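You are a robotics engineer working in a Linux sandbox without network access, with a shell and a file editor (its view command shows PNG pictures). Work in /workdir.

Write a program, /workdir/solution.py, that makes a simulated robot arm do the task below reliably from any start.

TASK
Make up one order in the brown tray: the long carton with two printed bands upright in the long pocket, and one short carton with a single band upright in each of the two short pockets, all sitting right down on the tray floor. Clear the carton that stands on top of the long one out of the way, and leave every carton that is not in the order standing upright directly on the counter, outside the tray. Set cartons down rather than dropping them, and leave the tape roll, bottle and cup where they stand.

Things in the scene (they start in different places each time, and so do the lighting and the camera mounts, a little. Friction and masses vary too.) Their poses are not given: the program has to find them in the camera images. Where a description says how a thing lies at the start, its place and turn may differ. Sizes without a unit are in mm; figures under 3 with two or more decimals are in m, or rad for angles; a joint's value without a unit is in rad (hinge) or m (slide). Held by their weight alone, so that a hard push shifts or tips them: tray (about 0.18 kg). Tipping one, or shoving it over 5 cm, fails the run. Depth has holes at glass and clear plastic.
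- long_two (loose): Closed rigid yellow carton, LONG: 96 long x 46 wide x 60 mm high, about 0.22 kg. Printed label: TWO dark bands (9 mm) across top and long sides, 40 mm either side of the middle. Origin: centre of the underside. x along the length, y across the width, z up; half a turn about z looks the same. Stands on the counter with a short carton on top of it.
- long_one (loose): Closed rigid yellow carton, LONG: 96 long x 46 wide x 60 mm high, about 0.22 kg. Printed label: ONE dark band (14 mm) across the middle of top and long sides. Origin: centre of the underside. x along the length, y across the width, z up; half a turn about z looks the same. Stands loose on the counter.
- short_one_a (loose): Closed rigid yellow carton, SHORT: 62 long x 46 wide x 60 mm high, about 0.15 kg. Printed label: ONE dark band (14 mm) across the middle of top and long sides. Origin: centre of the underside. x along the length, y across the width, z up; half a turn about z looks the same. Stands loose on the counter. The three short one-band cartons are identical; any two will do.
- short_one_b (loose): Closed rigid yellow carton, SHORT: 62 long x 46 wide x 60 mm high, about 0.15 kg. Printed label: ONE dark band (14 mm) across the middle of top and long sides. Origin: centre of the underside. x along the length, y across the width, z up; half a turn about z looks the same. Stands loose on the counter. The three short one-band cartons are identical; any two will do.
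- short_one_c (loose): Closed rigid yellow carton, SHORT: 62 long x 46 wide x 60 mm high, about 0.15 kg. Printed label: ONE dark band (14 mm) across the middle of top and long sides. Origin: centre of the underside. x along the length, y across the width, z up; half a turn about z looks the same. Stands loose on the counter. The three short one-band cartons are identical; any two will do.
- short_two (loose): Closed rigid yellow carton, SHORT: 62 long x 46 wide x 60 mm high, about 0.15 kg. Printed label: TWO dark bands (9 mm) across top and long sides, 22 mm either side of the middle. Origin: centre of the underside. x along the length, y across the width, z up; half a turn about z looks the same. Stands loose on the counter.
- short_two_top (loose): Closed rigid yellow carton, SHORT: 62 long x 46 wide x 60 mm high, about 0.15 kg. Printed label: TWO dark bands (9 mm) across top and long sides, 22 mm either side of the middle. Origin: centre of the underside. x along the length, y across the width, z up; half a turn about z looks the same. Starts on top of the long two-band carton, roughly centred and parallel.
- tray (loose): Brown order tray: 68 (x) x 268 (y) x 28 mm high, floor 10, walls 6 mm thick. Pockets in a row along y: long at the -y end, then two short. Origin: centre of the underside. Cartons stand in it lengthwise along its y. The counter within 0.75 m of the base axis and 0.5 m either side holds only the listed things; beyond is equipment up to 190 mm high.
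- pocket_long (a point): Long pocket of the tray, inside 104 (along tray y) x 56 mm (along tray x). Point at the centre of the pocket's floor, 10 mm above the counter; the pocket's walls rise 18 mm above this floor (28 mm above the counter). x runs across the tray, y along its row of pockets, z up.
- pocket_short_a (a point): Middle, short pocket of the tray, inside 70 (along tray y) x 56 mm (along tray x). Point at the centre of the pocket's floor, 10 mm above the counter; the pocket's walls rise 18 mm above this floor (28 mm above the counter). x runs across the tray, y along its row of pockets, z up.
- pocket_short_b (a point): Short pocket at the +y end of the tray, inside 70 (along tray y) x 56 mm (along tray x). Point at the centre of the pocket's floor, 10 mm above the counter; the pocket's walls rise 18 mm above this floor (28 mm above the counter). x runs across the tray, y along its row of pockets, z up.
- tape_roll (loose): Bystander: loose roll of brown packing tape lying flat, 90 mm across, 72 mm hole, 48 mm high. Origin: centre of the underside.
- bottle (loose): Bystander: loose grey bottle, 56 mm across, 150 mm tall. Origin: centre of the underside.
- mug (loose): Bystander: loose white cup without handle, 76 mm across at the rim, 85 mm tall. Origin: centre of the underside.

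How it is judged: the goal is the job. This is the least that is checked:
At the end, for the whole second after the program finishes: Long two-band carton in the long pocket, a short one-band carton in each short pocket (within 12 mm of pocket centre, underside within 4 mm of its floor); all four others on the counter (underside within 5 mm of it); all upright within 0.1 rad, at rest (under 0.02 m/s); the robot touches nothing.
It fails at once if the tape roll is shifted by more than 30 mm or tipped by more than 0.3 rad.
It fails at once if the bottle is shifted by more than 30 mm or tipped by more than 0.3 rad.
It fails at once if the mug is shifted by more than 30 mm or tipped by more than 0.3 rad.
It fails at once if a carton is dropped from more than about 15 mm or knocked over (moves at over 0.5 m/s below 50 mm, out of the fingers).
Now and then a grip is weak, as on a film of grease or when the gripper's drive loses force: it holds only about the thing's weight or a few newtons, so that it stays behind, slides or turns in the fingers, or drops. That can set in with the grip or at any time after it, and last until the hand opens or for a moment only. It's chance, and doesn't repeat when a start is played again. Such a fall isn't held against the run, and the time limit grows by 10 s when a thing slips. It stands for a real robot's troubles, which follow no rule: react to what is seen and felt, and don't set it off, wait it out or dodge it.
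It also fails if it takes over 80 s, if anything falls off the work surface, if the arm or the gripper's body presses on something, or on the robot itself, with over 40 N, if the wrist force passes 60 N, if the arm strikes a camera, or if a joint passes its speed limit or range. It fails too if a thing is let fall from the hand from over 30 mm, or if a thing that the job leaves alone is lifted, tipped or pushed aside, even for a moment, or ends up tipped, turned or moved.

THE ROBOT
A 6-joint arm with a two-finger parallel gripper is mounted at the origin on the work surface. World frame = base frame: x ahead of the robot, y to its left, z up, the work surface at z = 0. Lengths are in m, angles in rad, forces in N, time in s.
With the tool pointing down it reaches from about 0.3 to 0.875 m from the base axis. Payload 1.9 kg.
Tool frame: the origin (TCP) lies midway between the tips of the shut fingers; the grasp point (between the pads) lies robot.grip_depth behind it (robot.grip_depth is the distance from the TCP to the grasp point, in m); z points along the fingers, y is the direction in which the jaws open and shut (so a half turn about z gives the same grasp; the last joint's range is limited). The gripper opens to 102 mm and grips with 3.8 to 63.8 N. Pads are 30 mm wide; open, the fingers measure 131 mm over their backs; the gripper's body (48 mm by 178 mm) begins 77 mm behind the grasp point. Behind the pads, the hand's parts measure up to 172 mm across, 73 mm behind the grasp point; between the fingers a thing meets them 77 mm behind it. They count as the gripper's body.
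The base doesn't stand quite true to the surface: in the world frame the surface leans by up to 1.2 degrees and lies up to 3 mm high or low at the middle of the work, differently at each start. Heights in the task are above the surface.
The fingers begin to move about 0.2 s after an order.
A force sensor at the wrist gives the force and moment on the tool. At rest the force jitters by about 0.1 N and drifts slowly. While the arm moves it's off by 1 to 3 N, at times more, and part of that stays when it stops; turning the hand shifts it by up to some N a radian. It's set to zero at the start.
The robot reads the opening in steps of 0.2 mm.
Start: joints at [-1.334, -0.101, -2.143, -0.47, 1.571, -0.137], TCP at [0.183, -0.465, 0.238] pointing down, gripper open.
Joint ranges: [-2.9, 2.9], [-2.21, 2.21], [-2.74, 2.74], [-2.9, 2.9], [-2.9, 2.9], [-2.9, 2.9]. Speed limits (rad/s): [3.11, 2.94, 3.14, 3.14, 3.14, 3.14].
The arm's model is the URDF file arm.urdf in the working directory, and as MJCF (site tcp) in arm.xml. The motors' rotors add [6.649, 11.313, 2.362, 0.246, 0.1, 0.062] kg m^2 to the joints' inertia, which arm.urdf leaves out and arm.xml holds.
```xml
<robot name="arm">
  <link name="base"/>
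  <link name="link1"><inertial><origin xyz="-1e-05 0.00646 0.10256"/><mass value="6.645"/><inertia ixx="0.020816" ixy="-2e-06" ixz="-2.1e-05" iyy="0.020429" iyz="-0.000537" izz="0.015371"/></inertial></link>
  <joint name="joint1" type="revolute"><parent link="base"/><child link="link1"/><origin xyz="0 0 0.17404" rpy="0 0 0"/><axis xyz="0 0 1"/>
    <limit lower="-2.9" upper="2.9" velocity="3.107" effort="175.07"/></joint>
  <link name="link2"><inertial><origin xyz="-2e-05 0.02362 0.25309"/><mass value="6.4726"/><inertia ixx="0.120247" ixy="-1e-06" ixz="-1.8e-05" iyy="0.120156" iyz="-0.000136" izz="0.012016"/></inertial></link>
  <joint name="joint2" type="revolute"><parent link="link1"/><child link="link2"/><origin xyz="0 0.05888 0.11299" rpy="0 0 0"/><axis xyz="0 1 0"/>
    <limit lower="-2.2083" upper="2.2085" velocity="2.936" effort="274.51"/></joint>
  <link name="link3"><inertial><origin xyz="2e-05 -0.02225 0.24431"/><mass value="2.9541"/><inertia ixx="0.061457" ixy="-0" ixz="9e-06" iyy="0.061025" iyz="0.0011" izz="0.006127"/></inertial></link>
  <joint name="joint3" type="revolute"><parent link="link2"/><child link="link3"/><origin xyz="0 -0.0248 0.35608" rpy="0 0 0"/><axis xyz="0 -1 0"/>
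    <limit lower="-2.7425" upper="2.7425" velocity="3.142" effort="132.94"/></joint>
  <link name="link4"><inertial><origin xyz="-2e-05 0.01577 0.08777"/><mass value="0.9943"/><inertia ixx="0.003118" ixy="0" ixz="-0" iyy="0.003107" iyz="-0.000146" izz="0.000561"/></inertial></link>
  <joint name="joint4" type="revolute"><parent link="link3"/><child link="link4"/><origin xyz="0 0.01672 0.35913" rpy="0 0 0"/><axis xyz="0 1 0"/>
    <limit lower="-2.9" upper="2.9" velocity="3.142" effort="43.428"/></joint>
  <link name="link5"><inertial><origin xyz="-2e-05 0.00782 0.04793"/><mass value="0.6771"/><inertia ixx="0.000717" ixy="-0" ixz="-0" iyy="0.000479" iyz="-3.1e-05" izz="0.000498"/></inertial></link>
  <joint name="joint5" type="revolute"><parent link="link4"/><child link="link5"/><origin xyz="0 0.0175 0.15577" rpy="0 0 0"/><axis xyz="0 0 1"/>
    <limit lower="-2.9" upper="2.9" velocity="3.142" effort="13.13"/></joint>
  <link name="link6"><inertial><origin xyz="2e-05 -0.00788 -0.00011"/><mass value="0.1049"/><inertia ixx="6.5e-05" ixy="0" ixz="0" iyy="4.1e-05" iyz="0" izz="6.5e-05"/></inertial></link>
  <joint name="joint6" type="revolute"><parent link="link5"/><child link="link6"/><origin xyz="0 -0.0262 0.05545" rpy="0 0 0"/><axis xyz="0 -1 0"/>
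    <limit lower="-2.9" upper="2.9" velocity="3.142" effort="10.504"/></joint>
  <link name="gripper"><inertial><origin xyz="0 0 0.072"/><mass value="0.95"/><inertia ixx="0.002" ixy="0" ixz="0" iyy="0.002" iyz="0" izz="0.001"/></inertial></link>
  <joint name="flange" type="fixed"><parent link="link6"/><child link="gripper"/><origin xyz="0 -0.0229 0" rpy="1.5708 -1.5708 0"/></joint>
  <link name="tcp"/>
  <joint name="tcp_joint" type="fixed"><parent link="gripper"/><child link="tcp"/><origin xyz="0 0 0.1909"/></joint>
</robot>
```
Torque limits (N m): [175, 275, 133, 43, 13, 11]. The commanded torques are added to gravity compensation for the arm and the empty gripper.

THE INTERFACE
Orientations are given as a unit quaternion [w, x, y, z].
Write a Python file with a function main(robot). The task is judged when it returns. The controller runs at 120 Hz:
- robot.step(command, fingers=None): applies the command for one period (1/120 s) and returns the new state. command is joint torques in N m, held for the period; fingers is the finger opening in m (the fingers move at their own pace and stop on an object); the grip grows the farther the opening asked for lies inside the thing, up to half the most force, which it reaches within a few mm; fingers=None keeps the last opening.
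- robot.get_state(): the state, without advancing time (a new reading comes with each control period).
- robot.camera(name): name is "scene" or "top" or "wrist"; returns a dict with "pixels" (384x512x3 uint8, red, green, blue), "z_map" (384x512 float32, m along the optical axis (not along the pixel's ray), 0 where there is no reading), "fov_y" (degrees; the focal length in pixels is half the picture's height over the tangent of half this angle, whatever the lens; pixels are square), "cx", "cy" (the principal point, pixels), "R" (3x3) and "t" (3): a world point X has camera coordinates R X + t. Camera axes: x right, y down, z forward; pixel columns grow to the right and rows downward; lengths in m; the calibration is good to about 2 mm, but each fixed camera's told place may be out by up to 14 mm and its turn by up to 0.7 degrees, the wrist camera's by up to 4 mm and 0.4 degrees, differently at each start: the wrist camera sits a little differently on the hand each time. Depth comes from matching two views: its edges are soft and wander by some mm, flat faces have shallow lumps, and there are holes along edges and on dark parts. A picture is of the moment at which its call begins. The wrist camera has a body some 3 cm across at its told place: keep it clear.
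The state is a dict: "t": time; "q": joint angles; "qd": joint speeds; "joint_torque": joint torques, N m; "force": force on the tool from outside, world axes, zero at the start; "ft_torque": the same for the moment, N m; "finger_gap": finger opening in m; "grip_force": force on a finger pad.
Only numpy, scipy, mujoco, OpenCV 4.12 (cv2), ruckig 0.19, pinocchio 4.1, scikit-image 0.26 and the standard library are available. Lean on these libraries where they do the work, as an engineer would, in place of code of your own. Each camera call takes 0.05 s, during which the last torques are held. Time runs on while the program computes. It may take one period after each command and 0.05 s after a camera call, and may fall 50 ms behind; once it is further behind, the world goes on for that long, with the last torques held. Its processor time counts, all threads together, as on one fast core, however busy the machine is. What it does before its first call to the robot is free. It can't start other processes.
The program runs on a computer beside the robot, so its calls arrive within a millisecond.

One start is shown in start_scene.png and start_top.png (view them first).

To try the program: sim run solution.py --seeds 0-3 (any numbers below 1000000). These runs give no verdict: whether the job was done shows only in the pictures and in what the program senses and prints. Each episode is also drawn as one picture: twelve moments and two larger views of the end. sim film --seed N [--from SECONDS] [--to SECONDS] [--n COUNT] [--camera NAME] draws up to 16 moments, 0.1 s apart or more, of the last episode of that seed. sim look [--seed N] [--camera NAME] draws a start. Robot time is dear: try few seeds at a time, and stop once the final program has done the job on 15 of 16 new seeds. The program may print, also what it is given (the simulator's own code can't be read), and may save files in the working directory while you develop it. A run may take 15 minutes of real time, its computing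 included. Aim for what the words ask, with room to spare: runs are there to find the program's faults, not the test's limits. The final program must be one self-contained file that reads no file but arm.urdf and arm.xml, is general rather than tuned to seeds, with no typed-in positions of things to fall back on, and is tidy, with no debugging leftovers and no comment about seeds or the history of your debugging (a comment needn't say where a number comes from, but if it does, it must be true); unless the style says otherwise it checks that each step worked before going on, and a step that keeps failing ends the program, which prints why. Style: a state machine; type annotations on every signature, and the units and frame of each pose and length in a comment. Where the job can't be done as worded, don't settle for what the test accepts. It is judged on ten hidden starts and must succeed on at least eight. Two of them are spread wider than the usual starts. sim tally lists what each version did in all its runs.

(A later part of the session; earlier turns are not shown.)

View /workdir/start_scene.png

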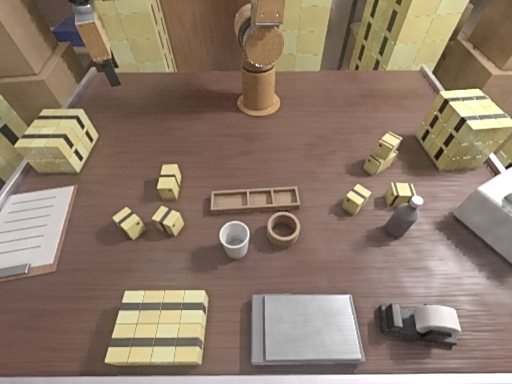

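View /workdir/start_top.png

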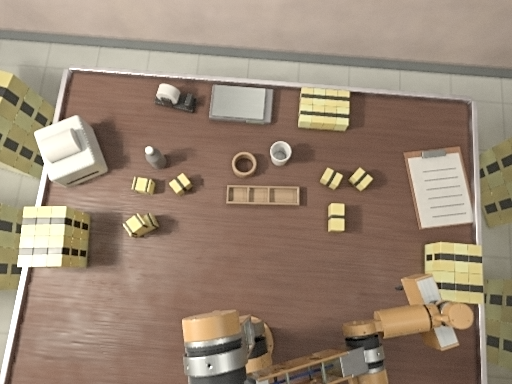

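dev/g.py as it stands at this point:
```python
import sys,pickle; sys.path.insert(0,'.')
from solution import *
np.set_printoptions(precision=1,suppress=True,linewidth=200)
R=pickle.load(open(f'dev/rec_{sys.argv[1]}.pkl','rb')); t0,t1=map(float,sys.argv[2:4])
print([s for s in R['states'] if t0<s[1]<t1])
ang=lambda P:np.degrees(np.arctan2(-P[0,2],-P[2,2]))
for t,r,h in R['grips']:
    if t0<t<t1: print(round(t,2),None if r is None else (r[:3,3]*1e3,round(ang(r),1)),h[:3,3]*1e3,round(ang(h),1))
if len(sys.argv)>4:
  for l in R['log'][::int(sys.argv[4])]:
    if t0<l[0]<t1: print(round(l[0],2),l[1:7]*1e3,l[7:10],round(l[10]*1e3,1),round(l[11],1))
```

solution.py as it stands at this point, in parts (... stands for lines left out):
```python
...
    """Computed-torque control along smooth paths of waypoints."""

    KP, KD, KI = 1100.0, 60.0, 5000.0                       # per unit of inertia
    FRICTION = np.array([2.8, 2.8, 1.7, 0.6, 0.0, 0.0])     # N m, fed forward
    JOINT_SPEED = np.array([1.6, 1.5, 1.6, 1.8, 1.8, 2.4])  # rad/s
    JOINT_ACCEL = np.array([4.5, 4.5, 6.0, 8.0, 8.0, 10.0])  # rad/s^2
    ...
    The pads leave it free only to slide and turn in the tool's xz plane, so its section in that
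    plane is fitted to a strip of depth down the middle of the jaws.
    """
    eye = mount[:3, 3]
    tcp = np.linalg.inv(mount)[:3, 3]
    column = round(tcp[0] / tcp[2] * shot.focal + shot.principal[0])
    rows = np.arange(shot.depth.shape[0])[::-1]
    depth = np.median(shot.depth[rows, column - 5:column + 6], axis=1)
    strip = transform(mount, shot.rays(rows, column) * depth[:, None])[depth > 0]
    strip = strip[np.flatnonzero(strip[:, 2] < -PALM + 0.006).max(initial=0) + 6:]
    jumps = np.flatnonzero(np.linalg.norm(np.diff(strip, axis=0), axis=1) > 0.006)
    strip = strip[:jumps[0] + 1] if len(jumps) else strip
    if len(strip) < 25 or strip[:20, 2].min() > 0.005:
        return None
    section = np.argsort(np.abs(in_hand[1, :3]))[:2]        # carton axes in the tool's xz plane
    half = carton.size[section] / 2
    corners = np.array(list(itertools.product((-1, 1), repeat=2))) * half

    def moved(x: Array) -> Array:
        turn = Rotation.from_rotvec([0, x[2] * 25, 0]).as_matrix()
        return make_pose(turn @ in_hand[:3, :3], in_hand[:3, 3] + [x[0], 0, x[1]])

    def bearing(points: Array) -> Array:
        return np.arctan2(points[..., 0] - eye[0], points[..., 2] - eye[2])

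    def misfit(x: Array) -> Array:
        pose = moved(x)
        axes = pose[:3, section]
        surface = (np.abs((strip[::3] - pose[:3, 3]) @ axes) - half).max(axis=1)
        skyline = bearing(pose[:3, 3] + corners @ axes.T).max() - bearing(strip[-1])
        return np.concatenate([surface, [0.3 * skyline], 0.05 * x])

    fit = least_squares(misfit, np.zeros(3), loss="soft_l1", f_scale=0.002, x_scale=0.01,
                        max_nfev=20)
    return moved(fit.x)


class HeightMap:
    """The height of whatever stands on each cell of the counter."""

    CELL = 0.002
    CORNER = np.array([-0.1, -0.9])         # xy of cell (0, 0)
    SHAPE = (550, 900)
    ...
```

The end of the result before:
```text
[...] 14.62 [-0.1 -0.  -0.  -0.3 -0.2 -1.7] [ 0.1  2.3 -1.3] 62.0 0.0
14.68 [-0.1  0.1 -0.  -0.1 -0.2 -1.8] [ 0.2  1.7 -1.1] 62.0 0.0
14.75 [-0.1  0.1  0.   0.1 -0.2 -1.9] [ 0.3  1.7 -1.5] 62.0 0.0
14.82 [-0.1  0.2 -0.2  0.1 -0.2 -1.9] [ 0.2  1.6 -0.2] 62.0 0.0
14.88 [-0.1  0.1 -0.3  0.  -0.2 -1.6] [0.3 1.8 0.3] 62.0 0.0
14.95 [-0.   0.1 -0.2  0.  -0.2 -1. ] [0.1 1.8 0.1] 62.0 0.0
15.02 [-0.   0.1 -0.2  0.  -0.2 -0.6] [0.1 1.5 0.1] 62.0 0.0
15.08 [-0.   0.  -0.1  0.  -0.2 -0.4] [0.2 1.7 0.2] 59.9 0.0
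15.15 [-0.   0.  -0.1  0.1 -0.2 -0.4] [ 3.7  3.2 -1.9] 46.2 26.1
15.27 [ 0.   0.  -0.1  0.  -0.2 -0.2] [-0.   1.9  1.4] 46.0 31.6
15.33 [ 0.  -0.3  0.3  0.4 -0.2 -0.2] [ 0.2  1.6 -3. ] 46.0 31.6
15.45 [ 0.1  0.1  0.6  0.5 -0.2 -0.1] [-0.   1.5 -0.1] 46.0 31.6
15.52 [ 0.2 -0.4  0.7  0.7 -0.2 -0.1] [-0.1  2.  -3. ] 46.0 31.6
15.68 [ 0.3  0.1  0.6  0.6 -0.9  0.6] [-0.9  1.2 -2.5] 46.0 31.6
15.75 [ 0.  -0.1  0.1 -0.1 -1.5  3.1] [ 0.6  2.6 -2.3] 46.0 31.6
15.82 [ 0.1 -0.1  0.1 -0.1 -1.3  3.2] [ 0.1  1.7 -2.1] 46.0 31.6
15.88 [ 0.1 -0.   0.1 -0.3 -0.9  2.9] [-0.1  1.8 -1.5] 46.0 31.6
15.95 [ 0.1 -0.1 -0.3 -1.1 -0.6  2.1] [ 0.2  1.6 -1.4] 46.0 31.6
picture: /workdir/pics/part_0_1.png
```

```bash
cd /workdir; python - <<'E'
s=open('solution.py').read()
def rep(a,b):
    global s
    assert s.count(a)==1,(s.count(a),a); s=s.replace(a,b)
a=s.index('    eye = mount[:3, 3]\n    tcp'); b=s.index('class HeightMap')
s=s[:a]+'''    tcp = np.linalg.inv(mount)[:3, 3]
    column = round(tcp[0] / tcp[2] * shot.focal + shot.principal[0])
    rows = np.arange(shot.depth.shape[0])[::-1]
    depth = np.median(shot.depth[rows, column - 5:column + 6], axis=1)
    strip = transform(mount, shot.rays(rows, column) * depth[:, None])[depth > 0]
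    strip = strip[np.flatnonzero(strip[:, 2] < -PALM + 0.006).max(initial=0) + 6:]
    if len(strip) < 25 or strip[:20, 2].min() > 0.005:
        return None
    # The strip runs from the palm over the carton's top and ends on the plane of its front face.
    height = strip @ shot.tool[2, :3]
    ends = (np.linalg.norm(np.diff(strip, axis=0), axis=1) > 0.006) | (
        height[1:] < height[:20].max() - 0.02)
    strip = strip[:np.append(ends, True).argmax() + 1]
    if len(strip) < 20:
        return None
    section = np.argsort(np.abs(in_hand[1, :3]))[:2]        # carton axes in the tool's xz plane
    half = carton.size[section] / 2
    facing = np.array([1, 0, -0.25]) @ in_hand[:3, section]
    front = np.abs(facing).argmax()

    def moved(x: Array) -> Array:
        turn = Rotation.from_rotvec([0, x[2] * 25, 0]).as_matrix()
        return make_pose(turn @ in_hand[:3, :3], in_hand[:3, 3] + [x[0], 0, x[1]])

    def misfit(x: Array) -> Array:
        pose = moved(x)
        local = (strip - pose[:3, 3]) @ pose[:3, section]
        surface = (np.abs(local[::3]) - half).max(axis=1)
        edge = local[-1, front] * np.sign(facing[front]) - half[front]
        return np.concatenate([surface, [2 * edge], 0.2 * x])

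    fit = least_squares(misfit, np.zeros(3), loss="soft_l1", f_scale=0.002, x_scale=0.01,
                        max_nfev=30)
    return moved(fit.x)


'''+s[b:]
rep("0.6, 0.0, 0.0])     #","0.6, 0.25, 0.2])    #")
open('solution.py','w').write(s)
E
cat >> dev/trace.py <<'E'
hook(S.Job,'shoot',lambda r,j:j.move is not None and r.tool[2,3]<.205 and REC.setdefault('hand',[]).append((j.arm.state['t'],dict(r.__dict__,pixels=None,depth=r.depth.astype('f2')),j.mount,j.move.in_hand,j.move.carton.length)))
E
time sim run dev/trace.py --seeds 1-2
```

```text
seed 1: ran (45.88 s, 0.51 s of it while the program computed)
  peaks (forces smoothed over 0.04 s; joint_speed as a share of its limit): {'wrist_N': 7.3, 'joint_speed': 0.76}
  printed:
      7.1 s  found the tray and 6 cartons
      mount [  69.    18.6 -170.2] told [  67.9   15.4 -170.2] tray [443.9 -31.1] 0.223 [(62, 2, np.float64(59.9)), (96, 1, np.float64(-0.1)), (62, 2, np.float64(0.1)), (62, 1, np.float64(-0.1)), (62, 1, np.float64(-0.1)), (62, 1, np.float64(-0.2))]
      8.2 s  moving the short 2-band carton to the counter
             grasp cost 0.0 size 46 pitch 0 in hand [-0.1  0.   0.2]
             route z 107 len 0.31
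             lowered: gap to floor -0.4 F [-0.8  2.   3.2]
     18.6 s  moving the long 2-band carton to pocket 0
             grasp cost 0.2 size 46 pitch 0 in hand [-0.8 -0.   0.2]
             route z 75 len 0.20
             lowered: gap to floor -0.5 F [-2.   1.8  5.3]
             seat mm [ 1.4  0.5 -0.2] yaw deg -0.4 tray [445.2 -32.2]
     27.1 s  moving the short 1-band carton to pocket 1
             grasp cost 0.1 size 46 pitch -0 in hand [0.  0.  0.1]
             route z 74 len 0.34
             lowered: gap to floor -0.2 F [-2.   2.4  4.5]
             seat mm [ 0.1 -0.5 -0.1] yaw deg 1.5 tray [445.6 -31.8]
     36.9 s  moving the short 1-band carton to pocket 2
             grasp cost 0.1 size 46 pitch -0 in hand [-0.5 -0.   0. ]
             route z 75 len 0.35
             lowered: gap to floor -0.3 F [-1.7  2.1  3.2]
             seat mm [-1.  -0.8 -0.2] yaw deg 1.5 tray [446.1 -30.5]
     44.3 s  the order is made up
    rec c489
seed 2: ran (50.54 s, 0.43 s of it while the program computed)
  peaks (forces smoothed over 0.04 s; joint_speed as a share of its limit): {'wrist_N': 5.47, 'joint_speed': 0.76}
  printed:
      7.0 s  found the tray and 6 cartons
      mount [  70.8   15.  -170.2] told [  67.9   15.4 -170.2] tray [503.6  68.4] -0.203 [(62, 2, np.float64(59.8)), (62, 1, np.float64(-0.1)), (62, 1, np.float64(-0.2)), (62, 2, np.float64(0.1)), (96, 1, np.float64(-0.0)), (62, 1, np.float64(-0.3))]
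      8.4 s  moving the short 2-band carton to the counter
             grasp cost 0.2 size 46 pitch 0 in hand [-0.3  0.   0.3]
             route z 106 len 0.18
             lowered: gap to floor -0.9 F [-1.   1.   5.1]
     17.2 s  moving the long 2-band carton to pocket 0
             grasp cost 1.1 size 46 pitch 0 in hand [-0.5  0.   7.5]
             route z 81 len 0.44
             lowered: gap to floor -1.0 F [-1.5  0.5  2.7]
             seat mm [ 1.8  0.6 -0.5] yaw deg -0.3 tray [503.7  67. ]
     27.2 s  moving the short 1-band carton to pocket 1
             grasp cost 0.3 size 46 pitch -0 in hand [-0.6  0.   0.3]
             route z 117 len 0.15
             lowered: gap to floor -0.8 F [-1.3 -0.6  4.2]
             seat mm [-2.4 -1.4 -0.5] yaw deg 1.3 tray [503.2  68.8]
     36.6 s  moving the short 1-band carton to pocket 2
             grasp cost 0.2 size 46 pitch -0 in hand [-1.  -0.   0.2]
             route z 74 len 0.22
     38.7 s  the grip failed
             lowered: gap to floor -0.3 F [-0.6  0.5  0.4]
     41.7 s  moving the short 1-band carton to pocket 2
             grasp cost 0.2 size 46 pitch -0 in hand [-0.6 -0.   0.3]
             route z 74 len 0.21
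             lowered: gap to floor -1.1 F [-1.4 -0.3  4.2]
             seat mm [ 0.7  0.3 -0.5] yaw deg -0.1 tray [505.   68.5]
     49.0 s  the order is made up
    rec 5ab9
seed 1 drawn, picture: /workdir/pics/film_4_1.png
seed 2 drawn, picture: /workdir/pics/film_4_2.png
2 run

real	2m33.170s
user	0m0.058s
sys	0m0.024s
```

View /workdir/pics/film_4_2.png

```bash
cd /workdir; python dev/g.py 5ab9 37 41 4;  python dev/g.py c489 0 50; cat > dev/map.py <<'E'
import sys,pickle; sys.path.insert(0,'.')
from solution import *
np.set_printoptions(precision=1,suppress=True,linewidth=200)
out=[]
for k in sys.argv[1:]:
    R=pickle.load(open(f'dev/rec_{k}.pkl','rb')); H=HeightMap()
    for t,s,C,M in R['views'][:6]:
        v=View(Shot(**s),C,M); H.add(v); print(k,[(int(c.length*1e3),c.bands,c.centre*1e3) for c in find_cartons(v)])
    im=cv2.applyColorMap((H.height/.2*255).clip(0,255).astype('u1'),cv2.COLORMAP_TURBO); im[~H.seen]//=2
    out.append(cv2.resize(im[100:500,100:800][::-1,::-1],None,fx=2,fy=2,interpolation=0))
cv2.imwrite('pics/a.png',np.vstack(out))
E
python dev/map.py c489 5ab9
```

View /workdir/pics/a.png

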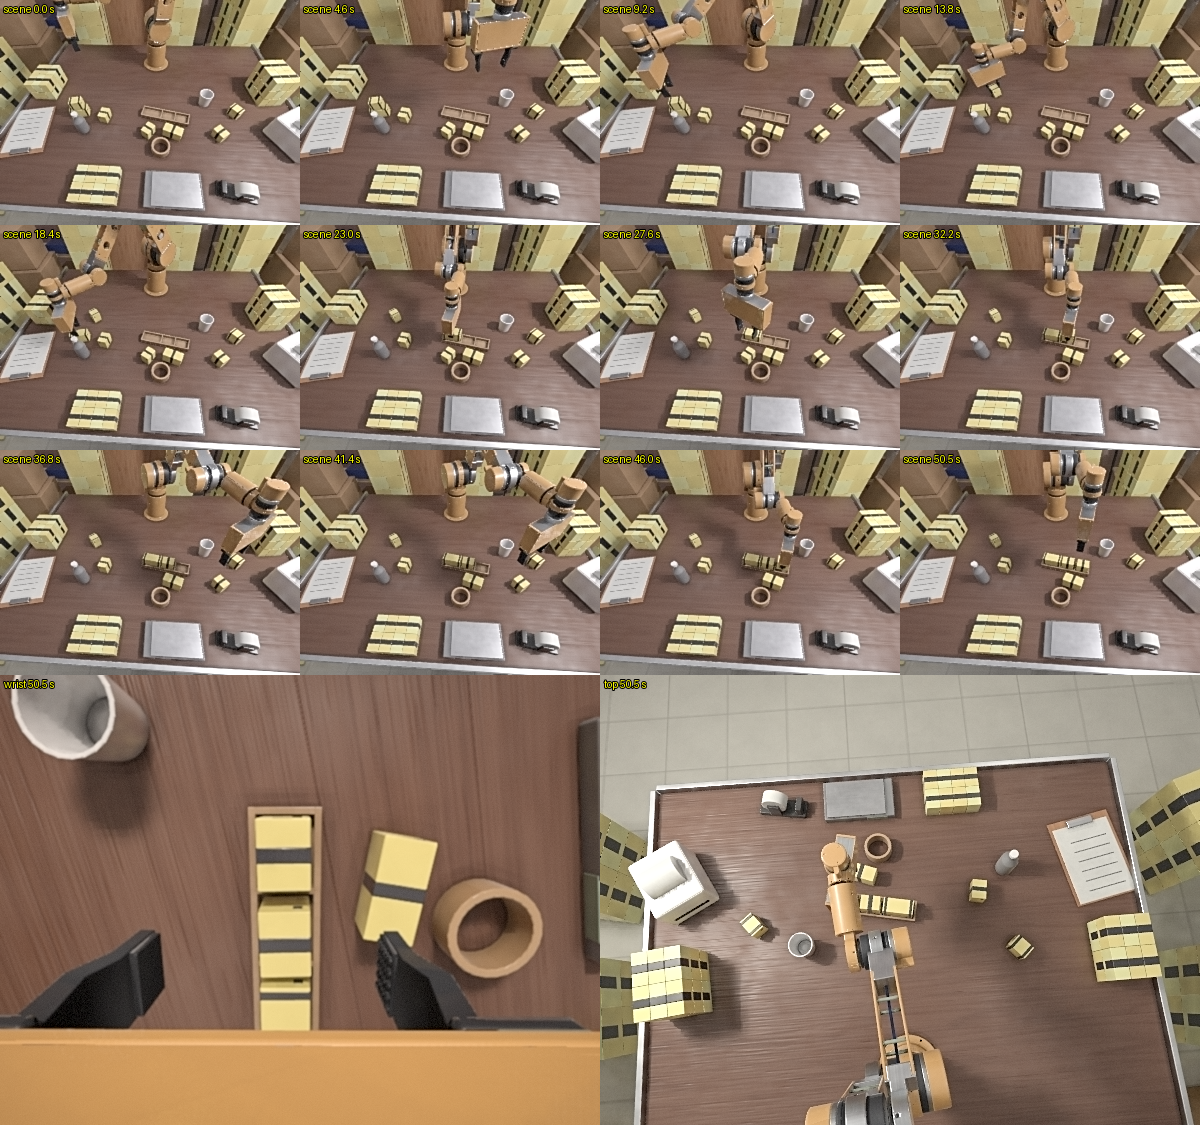

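```text
[('grasp', 38.42), ('carry', 38.72), ('slipped', 38.72), ('lower', 39.39), ('release', 40.55)]
38.42 (array([-1. , -0. ,  0.2]), np.float64(-0.3)) [ 0. -0. -0.] -0.0
38.72 (array([-0.9, -0. ,  3.4]), np.float64(-0.4)) [-1.  -0.   0.2] -0.3
38.72 (array([-0.7, -0. ,  3.6]), np.float64(-0.1)) [-0.9 -0.   3.4] -0.4
39.39 (array([-1.4, -0. ,  0.9]), np.float64(-0.3)) [-0.7 -0.   3.6] -0.1
37.01 [ 0.   0.1  0.2 -0.1  0.4 -0.2] [0.3 1.1 0.1] 69.3 0.0
37.04 [0.1 0.2 0.2 0.  0.4 0. ] [-0.   0.6  0.3] 65.5 0.0
37.08 [0.1 0.2 0.2 0.  0.4 0. ] [-0.4  0.5  0. ] 63.9 0.0
37.11 [0.1 0.2 0.2 0.  0.4 0. ] [-0.4  0.4  0.1] 62.9 0.0
37.14 [ 0.1  0.2  0.2 -0.   0.4  0. ] [-0.4  0.6 -0. ] 62.4 0.0
37.17 [ 0.1  0.2 -0.1 -0.5  0.4  0. ] [-0.4  0.5  0.8] 62.2 0.0
37.21 [ 0.1  0.1 -0.3 -1.   0.4  0. ] [-0.6  0.4  0.6] 62.0 0.0
37.24 [ 0.1 -0.  -0.4 -1.1  0.4  0.1] [-0.5  0.6  1.3] 62.0 0.0
37.28 [ 0.1 -0.1 -0.3 -1.   0.4  0.1] [0.1 0.6 1.2] 62.0 0.0
37.31 [ 0.1 -0.2 -0.2 -0.9  0.4  0.2] [0.2 0.7 1.4] 62.0 0.0
37.34 [ 0.1 -0.2 -0.2 -0.8  0.4  0.3] [-0.2  1.6  1.4] 62.0 0.0
37.38 [ 0.  -0.1 -0.2 -0.8  0.4  0.4] [-1.1  2.   1.6] 62.0 0.0
37.41 [ 0.  -0.2 -0.1 -0.7  0.4  0.5] [-0.8  1.2  1.1] 62.0 0.0
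37.44 [ 0.  -0.2 -0.1 -0.6  0.4  0.6] [-0.9  0.1  0.1] 62.0 0.0
37.48 [ 0.  -0.1 -0.1 -0.7  0.4  0.8] [-0.4  0.3 -0. ] 62.0 0.0
37.51 [ 0.  -0.1 -0.1 -0.7  0.4  0.9] [-0.2  0.9  0.3] 62.0 0.0
37.54 [-0.  -0.  -0.1 -0.6  0.4  1.1] [-0.9  0.5  0.4] 62.0 0.0
37.58 [-0.   0.  -0.1 -0.5  0.4  1.2] [ 0.4 -0.4  0.6] 62.0 0.0
37.61 [ 0.   0.  -0.1 -0.4  0.4  1.3] [-0.4  0.8  0.3] 62.0 0.0
37.64 [ 0.  -0.  -0.1 -0.3  0.4  1.1] [-0.3  0.5  0.6] 62.0 0.0
37.67 [ 0.   0.  -0.1 -0.3  0.4  0.9] [-0.9  0.5  0.3] 62.0 0.0
37.71 [-0.   0.  -0.1 -0.2  0.4  0.7] [-0.8  0.3 -0. ] 62.0 0.0
37.74 [-0.  -0.  -0.1 -0.1  0.4  0.6] [-0.2  0.8 -0.7] 62.0 0.0
37.78 [-0.   0.  -0.  -0.1  0.4  0.5] [ 0.3  0.5 -0.3] 62.0 0.0
37.81 [-0.  -0.   0.  -0.1  0.4  0.4] [ 0.1  1.  -0.7] 62.0 0.0
37.84 [-0.  -0.1 -0.  -0.1  0.4  0.3] [ 0.5  0.6 -0.2] 62.0 0.0
37.88 [-0.  -0.  -0.1 -0.1  0.4  0.3] [-0.9  0.2 -0.3] 62.0 0.0
37.91 [-0.   0.1  0.  -0.   0.4  0.3] [-0.6  0.7 -0.2] 62.0 0.0
37.94 [0.  0.1 0.3 0.2 0.4 0.3] [-0.7  0.2 -0.4] 62.0 0.0
37.98 [-0.   0.1  0.3  0.2  0.4  0.4] [-0.4  0.8 -0.4] 62.0 0.0
38.01 [0.  0.1 0.3 0.3 0.4 0.4] [-0.   0.3 -0.4] 62.0 0.0
38.04 [0.  0.1 0.3 0.3 0.3 0.4] [-0.4  0.4 -0.5] 62.0 0.0
38.08 [0.  0.2 0.3 0.4 0.2 0.4] [-0.   0.5 -0.3] 62.0 0.0
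38.11 [0.  0.2 0.3 0.3 0.1 0.4] [-0.3  0.2 -0.1] 62.0 0.0
38.14 [0.  0.2 0.3 0.3 0.  0.4] [-0.2  0.6  0.1] 62.0 0.0
38.17 [0.  0.1 0.3 0.3 0.  0.4] [-0.1  0.4 -0.1] 62.0 0.0
38.21 [0.  0.1 0.3 0.3 0.  0.4] [-0.3  0.6  0. ] 62.0 0.0
38.24 [0.  0.1 0.3 0.3 0.  0.4] [-0.3  0.4 -0. ] 62.0 0.0
38.28 [0.  0.1 0.3 0.3 0.  0.4] [-0.3  0.6  0. ] 62.0 0.0
38.31 [0.  0.1 0.3 0.3 0.  0.4] [-0.2  0.4  0. ] 62.0 0.0
38.34 [0.  0.  0.2 0.3 0.  0.4] [-0.2  0.5  0.1] 60.9 0.0
38.38 [0.  0.  0.2 0.3 0.  0.2] [-0.3  0.5  0. ] 55.4 0.0
38.41 [0.  0.  0.2 0.3 0.  0. ] [-0.4  0.4  0.1] 47.8 0.0
38.49 [ 0.   0.   0.1  0.3 -0.1 -0. ] [-0.5 -0.1  0.6] 45.9 31.9
38.52 [ 0.  -0.   0.1  0.3 -0.1 -0. ] [-0.4  0.1  0.3] 45.9 31.9
38.56 [ 0.  -0.   0.1  0.4 -0.1 -0. ] [-0.4  0.4  0.2] 45.9 31.9
38.59 [-0.  -0.3  0.1  0.7 -0.2 -0.1] [ 0.1  0.5 -2.2] 45.9 23.9
38.62 [-0.  -0.3 -0.   0.5 -0.2 -0.1] [ 0.2 -0.2 -2.2] 46.0 10.4
38.66 [-0.  -0.1 -0.4  0.1 -0.2 -0.1] [-0.3  1.   0. ] 46.0 8.4
38.69 [-0.1 -0.  -0.5  0.2 -0.2 -0.1] [-0.   0.8  1.7] 46.0 8.0
38.83 [-0.  -0.2 -0.4  0.1 -0.2 -0.1] [-0.2  0.4  0.2] 46.0 7.9
38.86 [-0.  -0.1 -0.3  0.  -0.2 -0.1] [-0.3  0.5  0.2] 46.0 7.9
38.89 [-0.  -0.  -0.1 -0.5 -0.1 -0.1] [-0.5  0.3 -0.7] 46.0 7.9
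38.92 [ 0.   0.  -0.1 -1.2 -0.2 -0. ] [-0.3  0.4 -0.7] 46.0 7.9
38.96 [ 0.   0.1 -0.  -1.3 -0.2 -0. ] [-0.2  0.5 -0.7] 46.0 7.9
38.99 [ 0.   0.1 -0.  -1.3 -0.2 -0. ] [-0.3  0.4 -0.6] 46.0 7.9
39.02 [ 0.   0.1 -0.  -1.3 -0.2 -0. ] [-0.1  0.4 -0.5] 46.0 7.9
39.06 [ 0.   0.1 -0.  -1.3 -0.2 -0. ] [-0.5  0.5 -0.5] 46.0 7.9
39.09 [ 0.   0.1 -0.  -1.2 -0.1  0. ] [-0.4  0.2  0.6] 46.0 7.9
39.12 [ 0.   0.1  0.  -0.6 -0.2  0. ] [-0.4  0.7  0.8] 46.0 7.9
39.16 [ 0.   0.   0.1  0.2 -0.2  0. ] [-0.5  0.7  0.7] 46.0 7.9
39.19 [-0.  -0.1  0.1  0.7 -0.3  0. ] [-0.4  0.8  0.8] 46.0 7.9
39.22 [-0.  -0.1  0.1  0.9 -0.3  0. ] [-0.6  0.7  0.8] 46.0 7.9
39.26 [-0.  -0.   0.1  0.9 -0.3  0. ] [-0.6  0.9  0.7] 46.0 7.9
39.29 [ 0.  -0.1  0.1  0.8 -0.3  0. ] [-0.4  0.6  0.5] 46.0 7.9
39.33 [ 0.  -0.   0.1  0.5 -0.3  0. ] [-0.3  0.5  0.4] 46.0 7.9
39.36 [ 0.   0.1  0.1  0.4 -0.3  0. ] [-0.5  0.3  0.2] 46.0 7.9
39.39 [-0.   0.1  0.1  0.4 -0.2  0. ] [-0.6  0.5  0.4] 46.0 7.9
39.48 [-0.   0.1  0.1  0.4 -0.3  0. ] [-0.6  0.2  0.5] 46.0 7.9
39.51 [-0.   0.1  0.1  0.4 -0.2  0. ] [-0.2  0.2  0.3] 46.0 7.9
39.54 [-0.   0.1  0.1  0.4 -0.2  0. ] [-0.6  0.3  0.5] 46.0 7.9
39.58 [-0.   0.1  0.1  0.4 -0.2  0. ] [-0.4  0.2  0.3] 46.0 7.9
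39.61 [-0.   0.1  0.1  0.4 -0.2  0. ] [-0.3  0.3  0.4] 46.0 7.9
39.64 [-0.   0.1  0.1  0.4 -0.2  0. ] [-0.4  0.2  0.5] 46.0 7.9
39.67 [-0.   0.   0.1  0.4 -0.2  0. ] [-0.4  0.4 -0.1] 49.3 0.0
39.71 [-0.   0.   0.1  0.4 -0.2  0. ] [-0.3  0.4  0.1] 55.3 0.0
39.74 [-0.   0.   0.1  0.4 -0.2  0. ] [-0.5  0.4 -0.1] 58.7 0.0
39.78 [-0.   0.   0.1  0.4 -0.2  0. ] [-0.3  0.3  0. ] 60.4 0.0
39.81 [-0.  -0.3  0.1  0.7 -0.2  0. ] [-0.4  0.5 -1. ] 61.2 0.0
39.84 [-0.  -0.3 -0.1  0.6 -0.2  0. ] [-0.6  0.4 -1.9] 61.5 0.0
39.88 [-0.1 -0.3 -0.4  0.3 -0.2 -0. ] [ 0.1  0.5 -2.3] 61.9 0.0
39.91 [-0.2 -0.1 -0.5  0.2 -0.2 -0.1] [-1.1  0.3 -1.9] 61.9 0.0
39.94 [-0.3 -0.  -0.5  0.1 -0.2 -0.3] [-0.8  0.9 -1.9] 61.9 0.0
39.98 [-0.3  0.  -0.4  0.3 -0.2 -0.4] [-0.2  0.6 -2.3] 62.0 0.0
40.01 [-0.3  0.1 -0.2  0.4 -0.2 -0.6] [-1.3  0.5 -0.5] 62.0 0.0
40.04 [-0.3  0.1 -0.2  0.4 -0.2 -0.8] [-1.6  0.2 -0.1] 62.0 0.0
40.08 [-0.2  0.  -0.1  0.6 -0.2 -1. ] [-1.4 -0.   0.8] 62.0 0.0
40.11 [-0.2 -0.1 -0.1  0.5 -0.2 -1.3] [-0.8  0.9 -0.2] 62.0 0.0
40.14 [-0.1 -0.1 -0.1  0.5 -0.2 -1.5] [ 0.1 -0.4 -0.3] 62.0 0.0
40.17 [-0.1 -0.2 -0.   0.5 -0.2 -1.7] [-0.5 -0.1 -1.2] 62.0 0.0
40.21 [-0.1 -0.1 -0.   0.4 -0.2 -1.9] [-0.2  0.2 -0.3] 62.0 0.0
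40.24 [-0.1 -0.1  0.   0.3 -0.2 -2.1] [-0.3  0.8 -0.3] 62.0 0.0
40.28 [-0.1 -0.1  0.   0.3 -0.2 -2.3] [-0.9  1.1  0.2] 62.0 0.0
40.31 [-0.1 -0.  -0.   0.3 -0.2 -2.2] [-0.3  1.6  0.8] 62.0 0.0
40.34 [-0.1 -0.  -0.1  0.2 -0.2 -2. ] [-0.4  0.3  1.8] 62.0 0.0
40.38 [-0.  -0.1  0.   0.2 -0.2 -1.8] [0.  0.7 2.1] 62.0 0.0
40.41 [-0.  -0.1  0.1  0.1 -0.2 -1.6] [-0.3  0.5  2. ] 62.0 0.0
40.44 [-0.  -0.1  0.1 -0.  -0.2 -1.5] [-0.5  1.   2.2] 62.0 0.0
40.48 [-0.1 -0.2  0.1 -0.1 -0.2 -1.4] [-0.4  0.4  1.1] 62.0 0.0
40.51 [-0.1 -0.2  0.2 -0.2 -0.2 -1.3] [-0.6  0.5  0.3] 62.0 0.0
40.54 [-0.1 -0.2  0.2 -0.2 -0.2 -1.2] [-0.4  0.6 -0.4] 62.0 0.0
40.58 [-0.1 -0.2  0.2 -0.2 -0.2 -1. ] [-0.4  0.5 -0.1] 62.0 0.0
40.61 [-0.1 -0.1  0.2 -0.2 -0.2 -0.9] [-0.7  0.5 -0.3] 62.0 0.0
40.64 [-0.1 -0.1  0.2 -0.2 -0.2 -0.7] [-0.5  0.6 -0.1] 62.0 0.0
40.67 [-0.1 -0.1  0.2 -0.2 -0.2 -0.6] [-0.5  0.6 -0.3] 62.0 0.0
40.71 [-0.  -0.   0.2 -0.2 -0.2 -0.5] [-0.4  0.6 -0.1] 62.0 0.0
40.74 [-0.  -0.   0.2 -0.2 -0.2 -0.4] [-0.5  0.5 -0.1] 62.0 0.0
40.78 [-0.  -0.   0.2 -0.2 -0.2 -0.3] [-0.5  0.5 -0.2] 64.2 0.0
40.81 [-0.  -0.   0.1 -0.2 -0.2 -0.3] [-0.5  0.6 -0.2] 70.3 0.0
40.84 [-0.   0.   0.1 -0.2 -0.2 -0.2] [-0.5  0.5 -0.1] 78.4 0.0
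40.88 [-0.   0.   0.1 -0.2 -0.2 -0.2] [-0.5  0.5 -0.1] 87.4 0.0
40.91 [-0.   0.   0.1 -0.2 -0.2 -0.1] [-0.4  0.6 -0.2] 94.7 0.0
40.94 [-0.  -0.  -0.2 -0.4 -0.2 -0. ] [ 0.3  1.  -0.3] 98.3 0.0
40.98 [ 0.   0.  -0.5 -0.9 -0.1  0.4] [ 0.5  1.3 -0. ] 100.2 0.0
[('survey', 7.06), ('choose', 7.06), ('inspect', 8.23), ('grasp', 9.95), ('carry', 12.46), ('lower', 14.38), ('release', 15.96), ('verify', 16.79), ('choose', 16.79), ('search', 18.1), ('choose', 18.1), ('inspect', 18.62), ('grasp', 20.38), ('carry', 22.55), ('lower', 23.9), ('release', 25.18), ('verify', 25.96), ('choose', 25.96), ('inspect', 27.09), ('grasp', 28.85), ('carry', 32.21), ('lower', 33.57), ('release', 34.9), ('verify', 35.69), ('choose', 35.69), ('inspect', 36.88), ('grasp', 38.65), ('carry', 40.83), ('lower', 42.17), ('release', 43.53), ('verify', 44.33), ('choose', 44.33)]
9.95 (array([-0.1,  0. ,  0.2]), np.float64(0.1)) [0. 0. 0.] -0.1
10.15 (array([-0.4,  0. ,  0.3]), np.float64(-0.1)) [-0.1  0.   0.2] 0.1
10.35 (array([-0.3,  0. ,  0.2]), np.float64(0.4)) [-0.1  0.   0.2] 0.1
10.55 (array([-0.2,  0. ,  0.3]), np.float64(0.4)) [-0.1  0.   0.2] 0.1
10.75 (array([-0.3,  0. ,  0.2]), np.float64(0.5)) [-0.1  0.   0.2] 0.1
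10.95 (array([-0.4,  0. ,  0.3]), np.float64(0.4)) [-0.1  0.   0.2] 0.1
11.15 (array([-0.2,  0. ,  0.2]), np.float64(0.5)) [-0.1  0.   0.2] 0.1
11.35 (array([-0.3,  0. ,  0.2]), np.float64(0.3)) [-0.1  0.   0.2] 0.1
11.55 (array([-0.3,  0. ,  0.2]), np.float64(0.4)) [-0.1  0.   0.2] 0.1
11.75 (array([-0. ,  0. ,  0.2]), np.float64(0.4)) [-0.1  0.   0.2] 0.1
11.95 (array([-0.2,  0. ,  0.2]), np.float64(0.6)) [-0.1  0.   0.2] 0.1
12.15 (array([-0.3,  0. ,  0.2]), np.float64(0.2)) [-0.1  0.   0.2] 0.1
12.35 (array([-0.3,  0. ,  0.2]), np.float64(0.2)) [-0.1  0.   0.2] 0.1
12.46 (array([-0.3,  0. ,  0.2]), np.float64(0.3)) [-0.1  0.   0.2] 0.1
14.38 (array([-0. ,  0. ,  0.1]), np.float64(0.1)) [-0.3  0.   0.2] 0.3
20.38 (array([-0.8, -0. ,  0.2]), np.float64(0.2)) [ 0. -0.  0.] 0.1
20.58 (array([-0.6, -0. ,  0.2]), np.float64(0.3)) [-0.8 -0.   0.2] 0.2
20.78 (array([-0.6, -0. ,  0.2]), np.float64(0.2)) [-0.8 -0.   0.2] 0.2
20.98 (array([-0.7, -0. ,  0.2]), np.float64(0.1)) [-0.8 -0.   0.2] 0.2
21.18 (array([-0.8, -0. ,  0.2]), np.float64(0.2)) [-0.8 -0.   0.2] 0.2
21.38 (array([-0.7, -0. ,  0.2]), np.float64(0.4)) [-0.8 -0.   0.2] 0.2
21.58 (array([-0.8, -0. ,  0.1]), np.float64(0.2)) [-0.8 -0.   0.2] 0.2
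21.78 (array([-0.7, -0. ,  0.3]), np.float64(0.4)) [-0.8 -0.   0.2] 0.2
21.98 (array([-0.9, -0. ,  0.1]), np.float64(0.1)) [-0.8 -0.   0.2] 0.2
22.18 (array([-0.9, -0. ,  0.1]), np.float64(0.1)) [-0.8 -0.   0.2] 0.2
22.38 (array([-0.8, -0. ,  0.1]), np.float64(0.1)) [-0.8 -0.   0.2] 0.2
22.55 (array([-0.7, -0. ,  0.1]), np.float64(0.1)) [-0.8 -0.   0.2] 0.2
23.9 (array([-0.6, -0. ,  0.1]), np.float64(0.4)) [-0.7 -0.   0.1] 0.1
28.85 (array([0. , 0. , 0.1]), np.float64(-0.5)) [0. 0. 0.] -0.1
29.05 (array([-0.2,  0. ,  0.1]), np.float64(-0.4)) [0.  0.  0.1] -0.5
29.25 (array([-0.1,  0. ,  0.1]), np.float64(-0.1)) [0.  0.  0.1] -0.5
29.45 (array([-0.4,  0. ,  0.1]), np.float64(-0.2)) [0.  0.  0.1] -0.5
29.65 (array([-0.2,  0. ,  0.2]), np.float64(-0.5)) [0.  0.  0.1] -0.5
29.85 (array([0. , 0. , 0.1]), np.float64(-0.3)) [0.  0.  0.1] -0.5
30.05 (array([-0.1,  0. ,  0.1]), np.float64(-0.2)) [0.  0.  0.1] -0.5
30.25 (array([-0.1,  0. ,  0.1]), np.float64(-0.7)) [0.  0.  0.1] -0.5
30.45 (array([-0.3,  0. ,  0.1]), np.float64(-0.6)) [0.  0.  0.1] -0.5
30.65 (array([-0.1,  0. ,  0. ]), np.float64(-0.7)) [0.  0.  0.1] -0.5
30.85 (array([-0.4,  0. ,  0.1]), np.float64(-0.4)) [0.  0.  0.1] -0.5
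31.05 (array([-0.1,  0. ,  0.1]), np.float64(-0.5)) [0.  0.  0.1] -0.5
31.25 (array([-0.1,  0. ,  0.1]), np.float64(-0.5)) [0.  0.  0.1] -0.5
31.45 (array([-0.2,  0. ,  0.1]), np.float64(-0.5)) [0.  0.  0.1] -0.5
31.65 (array([-0.2,  0. ,  0. ]), np.float64(-0.5)) [0.  0.  0.1] -0.5
31.85 (array([-0.2,  0. ,  0. ]), np.float64(-0.4)) [0.  0.  0.1] -0.5
32.06 (array([-0.3,  0. ,  0.1]), np.float64(-0.5)) [0.  0.  0.1] -0.5
32.21 (array([-0.3,  0. ,  0.1]), np.float64(-0.5)) [0.  0.  0.1] -0.5
33.57 (array([-0.1,  0. ,  0.1]), np.float64(-0.2)) [-0.3  0.   0.1] -0.5
38.65 (array([-0.5, -0. ,  0. ]), np.float64(-0.3)) [ 0. -0.  0.] -0.1
38.85 (array([-0.2, -0. ,  0. ]), np.float64(-0.2)) [-0.5 -0.   0. ] -0.3
39.06 (array([-0.3, -0. ,  0.1]), np.float64(-0.1)) [-0.5 -0.   0. ] -0.3
39.27 (array([-0.3, -0. ,  0.1]), np.float64(-0.2)) [-0.5 -0.   0. ] -0.3
39.47 (array([-0.4, -0. ,  0.1]), np.float64(-0.2)) [-0.5 -0.   0. ] -0.3
39.67 (array([-0.5, -0. ,  0. ]), np.float64(-0.1)) [-0.5 -0.   0. ] -0.3
39.88 (array([-0.4, -0. ,  0. ]), np.float64(-0.3)) [-0.5 -0.   0. ] -0.3
40.08 (array([-0.4, -0. , -0. ]), np.float64(-0.2)) [-0.5 -0.   0. ] -0.3
40.28 (array([-0.3, -0. , -0. ]), np.float64(-0.3)) [-0.5 -0.   0. ] -0.3
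40.48 (array([-0.2, -0. ,  0.1]), np.float64(-0.0)) [-0.5 -0.   0. ] -0.3
40.68 (array([-0.4, -0. ,  0. ]), np.float64(-0.2)) [-0.5 -0.   0. ] -0.3
40.83 (array([-0.4, -0. ,  0. ]), np.float64(-0.2)) [-0.5 -0.   0. ] -0.3
42.17 (array([-0.3, -0. , -0. ]), np.float64(-0.4)) [-0.4 -0.   0. ] -0.2
c489 [(96, 1, array([ 530.4, -454.6,   30.1])), (62, 2, array([ 577.6, -265.7,   89.9]))]
c489 [(62, 2, array([658. , -54.4,  30.2])), (62, 2, array([ 579.6, -264.2,   89.9])), (96, 1, array([ 531.6, -452.7,   29.9])), (62, 1, array([605.7, 185.2,  30.1]))]
c489 [(62, 1, array([605.6, 187.3,  30. ])), (62, 2, array([659. , -50.8,  30.1])), (62, 1, array([460.8, 401.3,  30. ])), (62, 1, array([452.6, 297.1,  30. ]))]
c489 [(62, 1, array([460.1, 403.7,  29.9])), (62, 1, array([604.8, 189.9,  30. ])), (62, 1, array([452. , 299.6,  29.9]))]
c489 []
c489 [(62, 1, array([605.5, 186.3,  29.8]))]
5ab9 [(62, 2, array([ 495.5, -417.3,   89.9])), (62, 1, array([ 523.6, -271.4,   30.1]))]
5ab9 [(62, 1, array([611.9, -20.7,  29.9])), (62, 2, array([ 496.2, -416.3,   89.8])), (62, 1, array([ 527.3, -268. ,   30. ])), (96, 1, array([615.3, 104.2,  29.8]))]
5ab9 [(62, 1, array([616.9, 342.7,  29.9])), (96, 1, array([615.2, 107.6,  29.9])), (62, 1, array([612. , -17.8,  30. ])), (62, 2, array([469. , 457.2,  30. ])), (62, 1, array([ 526.6, -265.4,   29.9]))]
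5ab9 [(62, 1, array([615.2, 345.2,  29.8])), (62, 2, array([467.2, 460.7,  30.1])), (96, 1, array([613.6, 110.7,  30. ]))]
5ab9 [(62, 1, array([611.7, -18.4,  29.6]))]
5ab9 [(62, 1, array([613.1, -18.7,  29.7]))]
```

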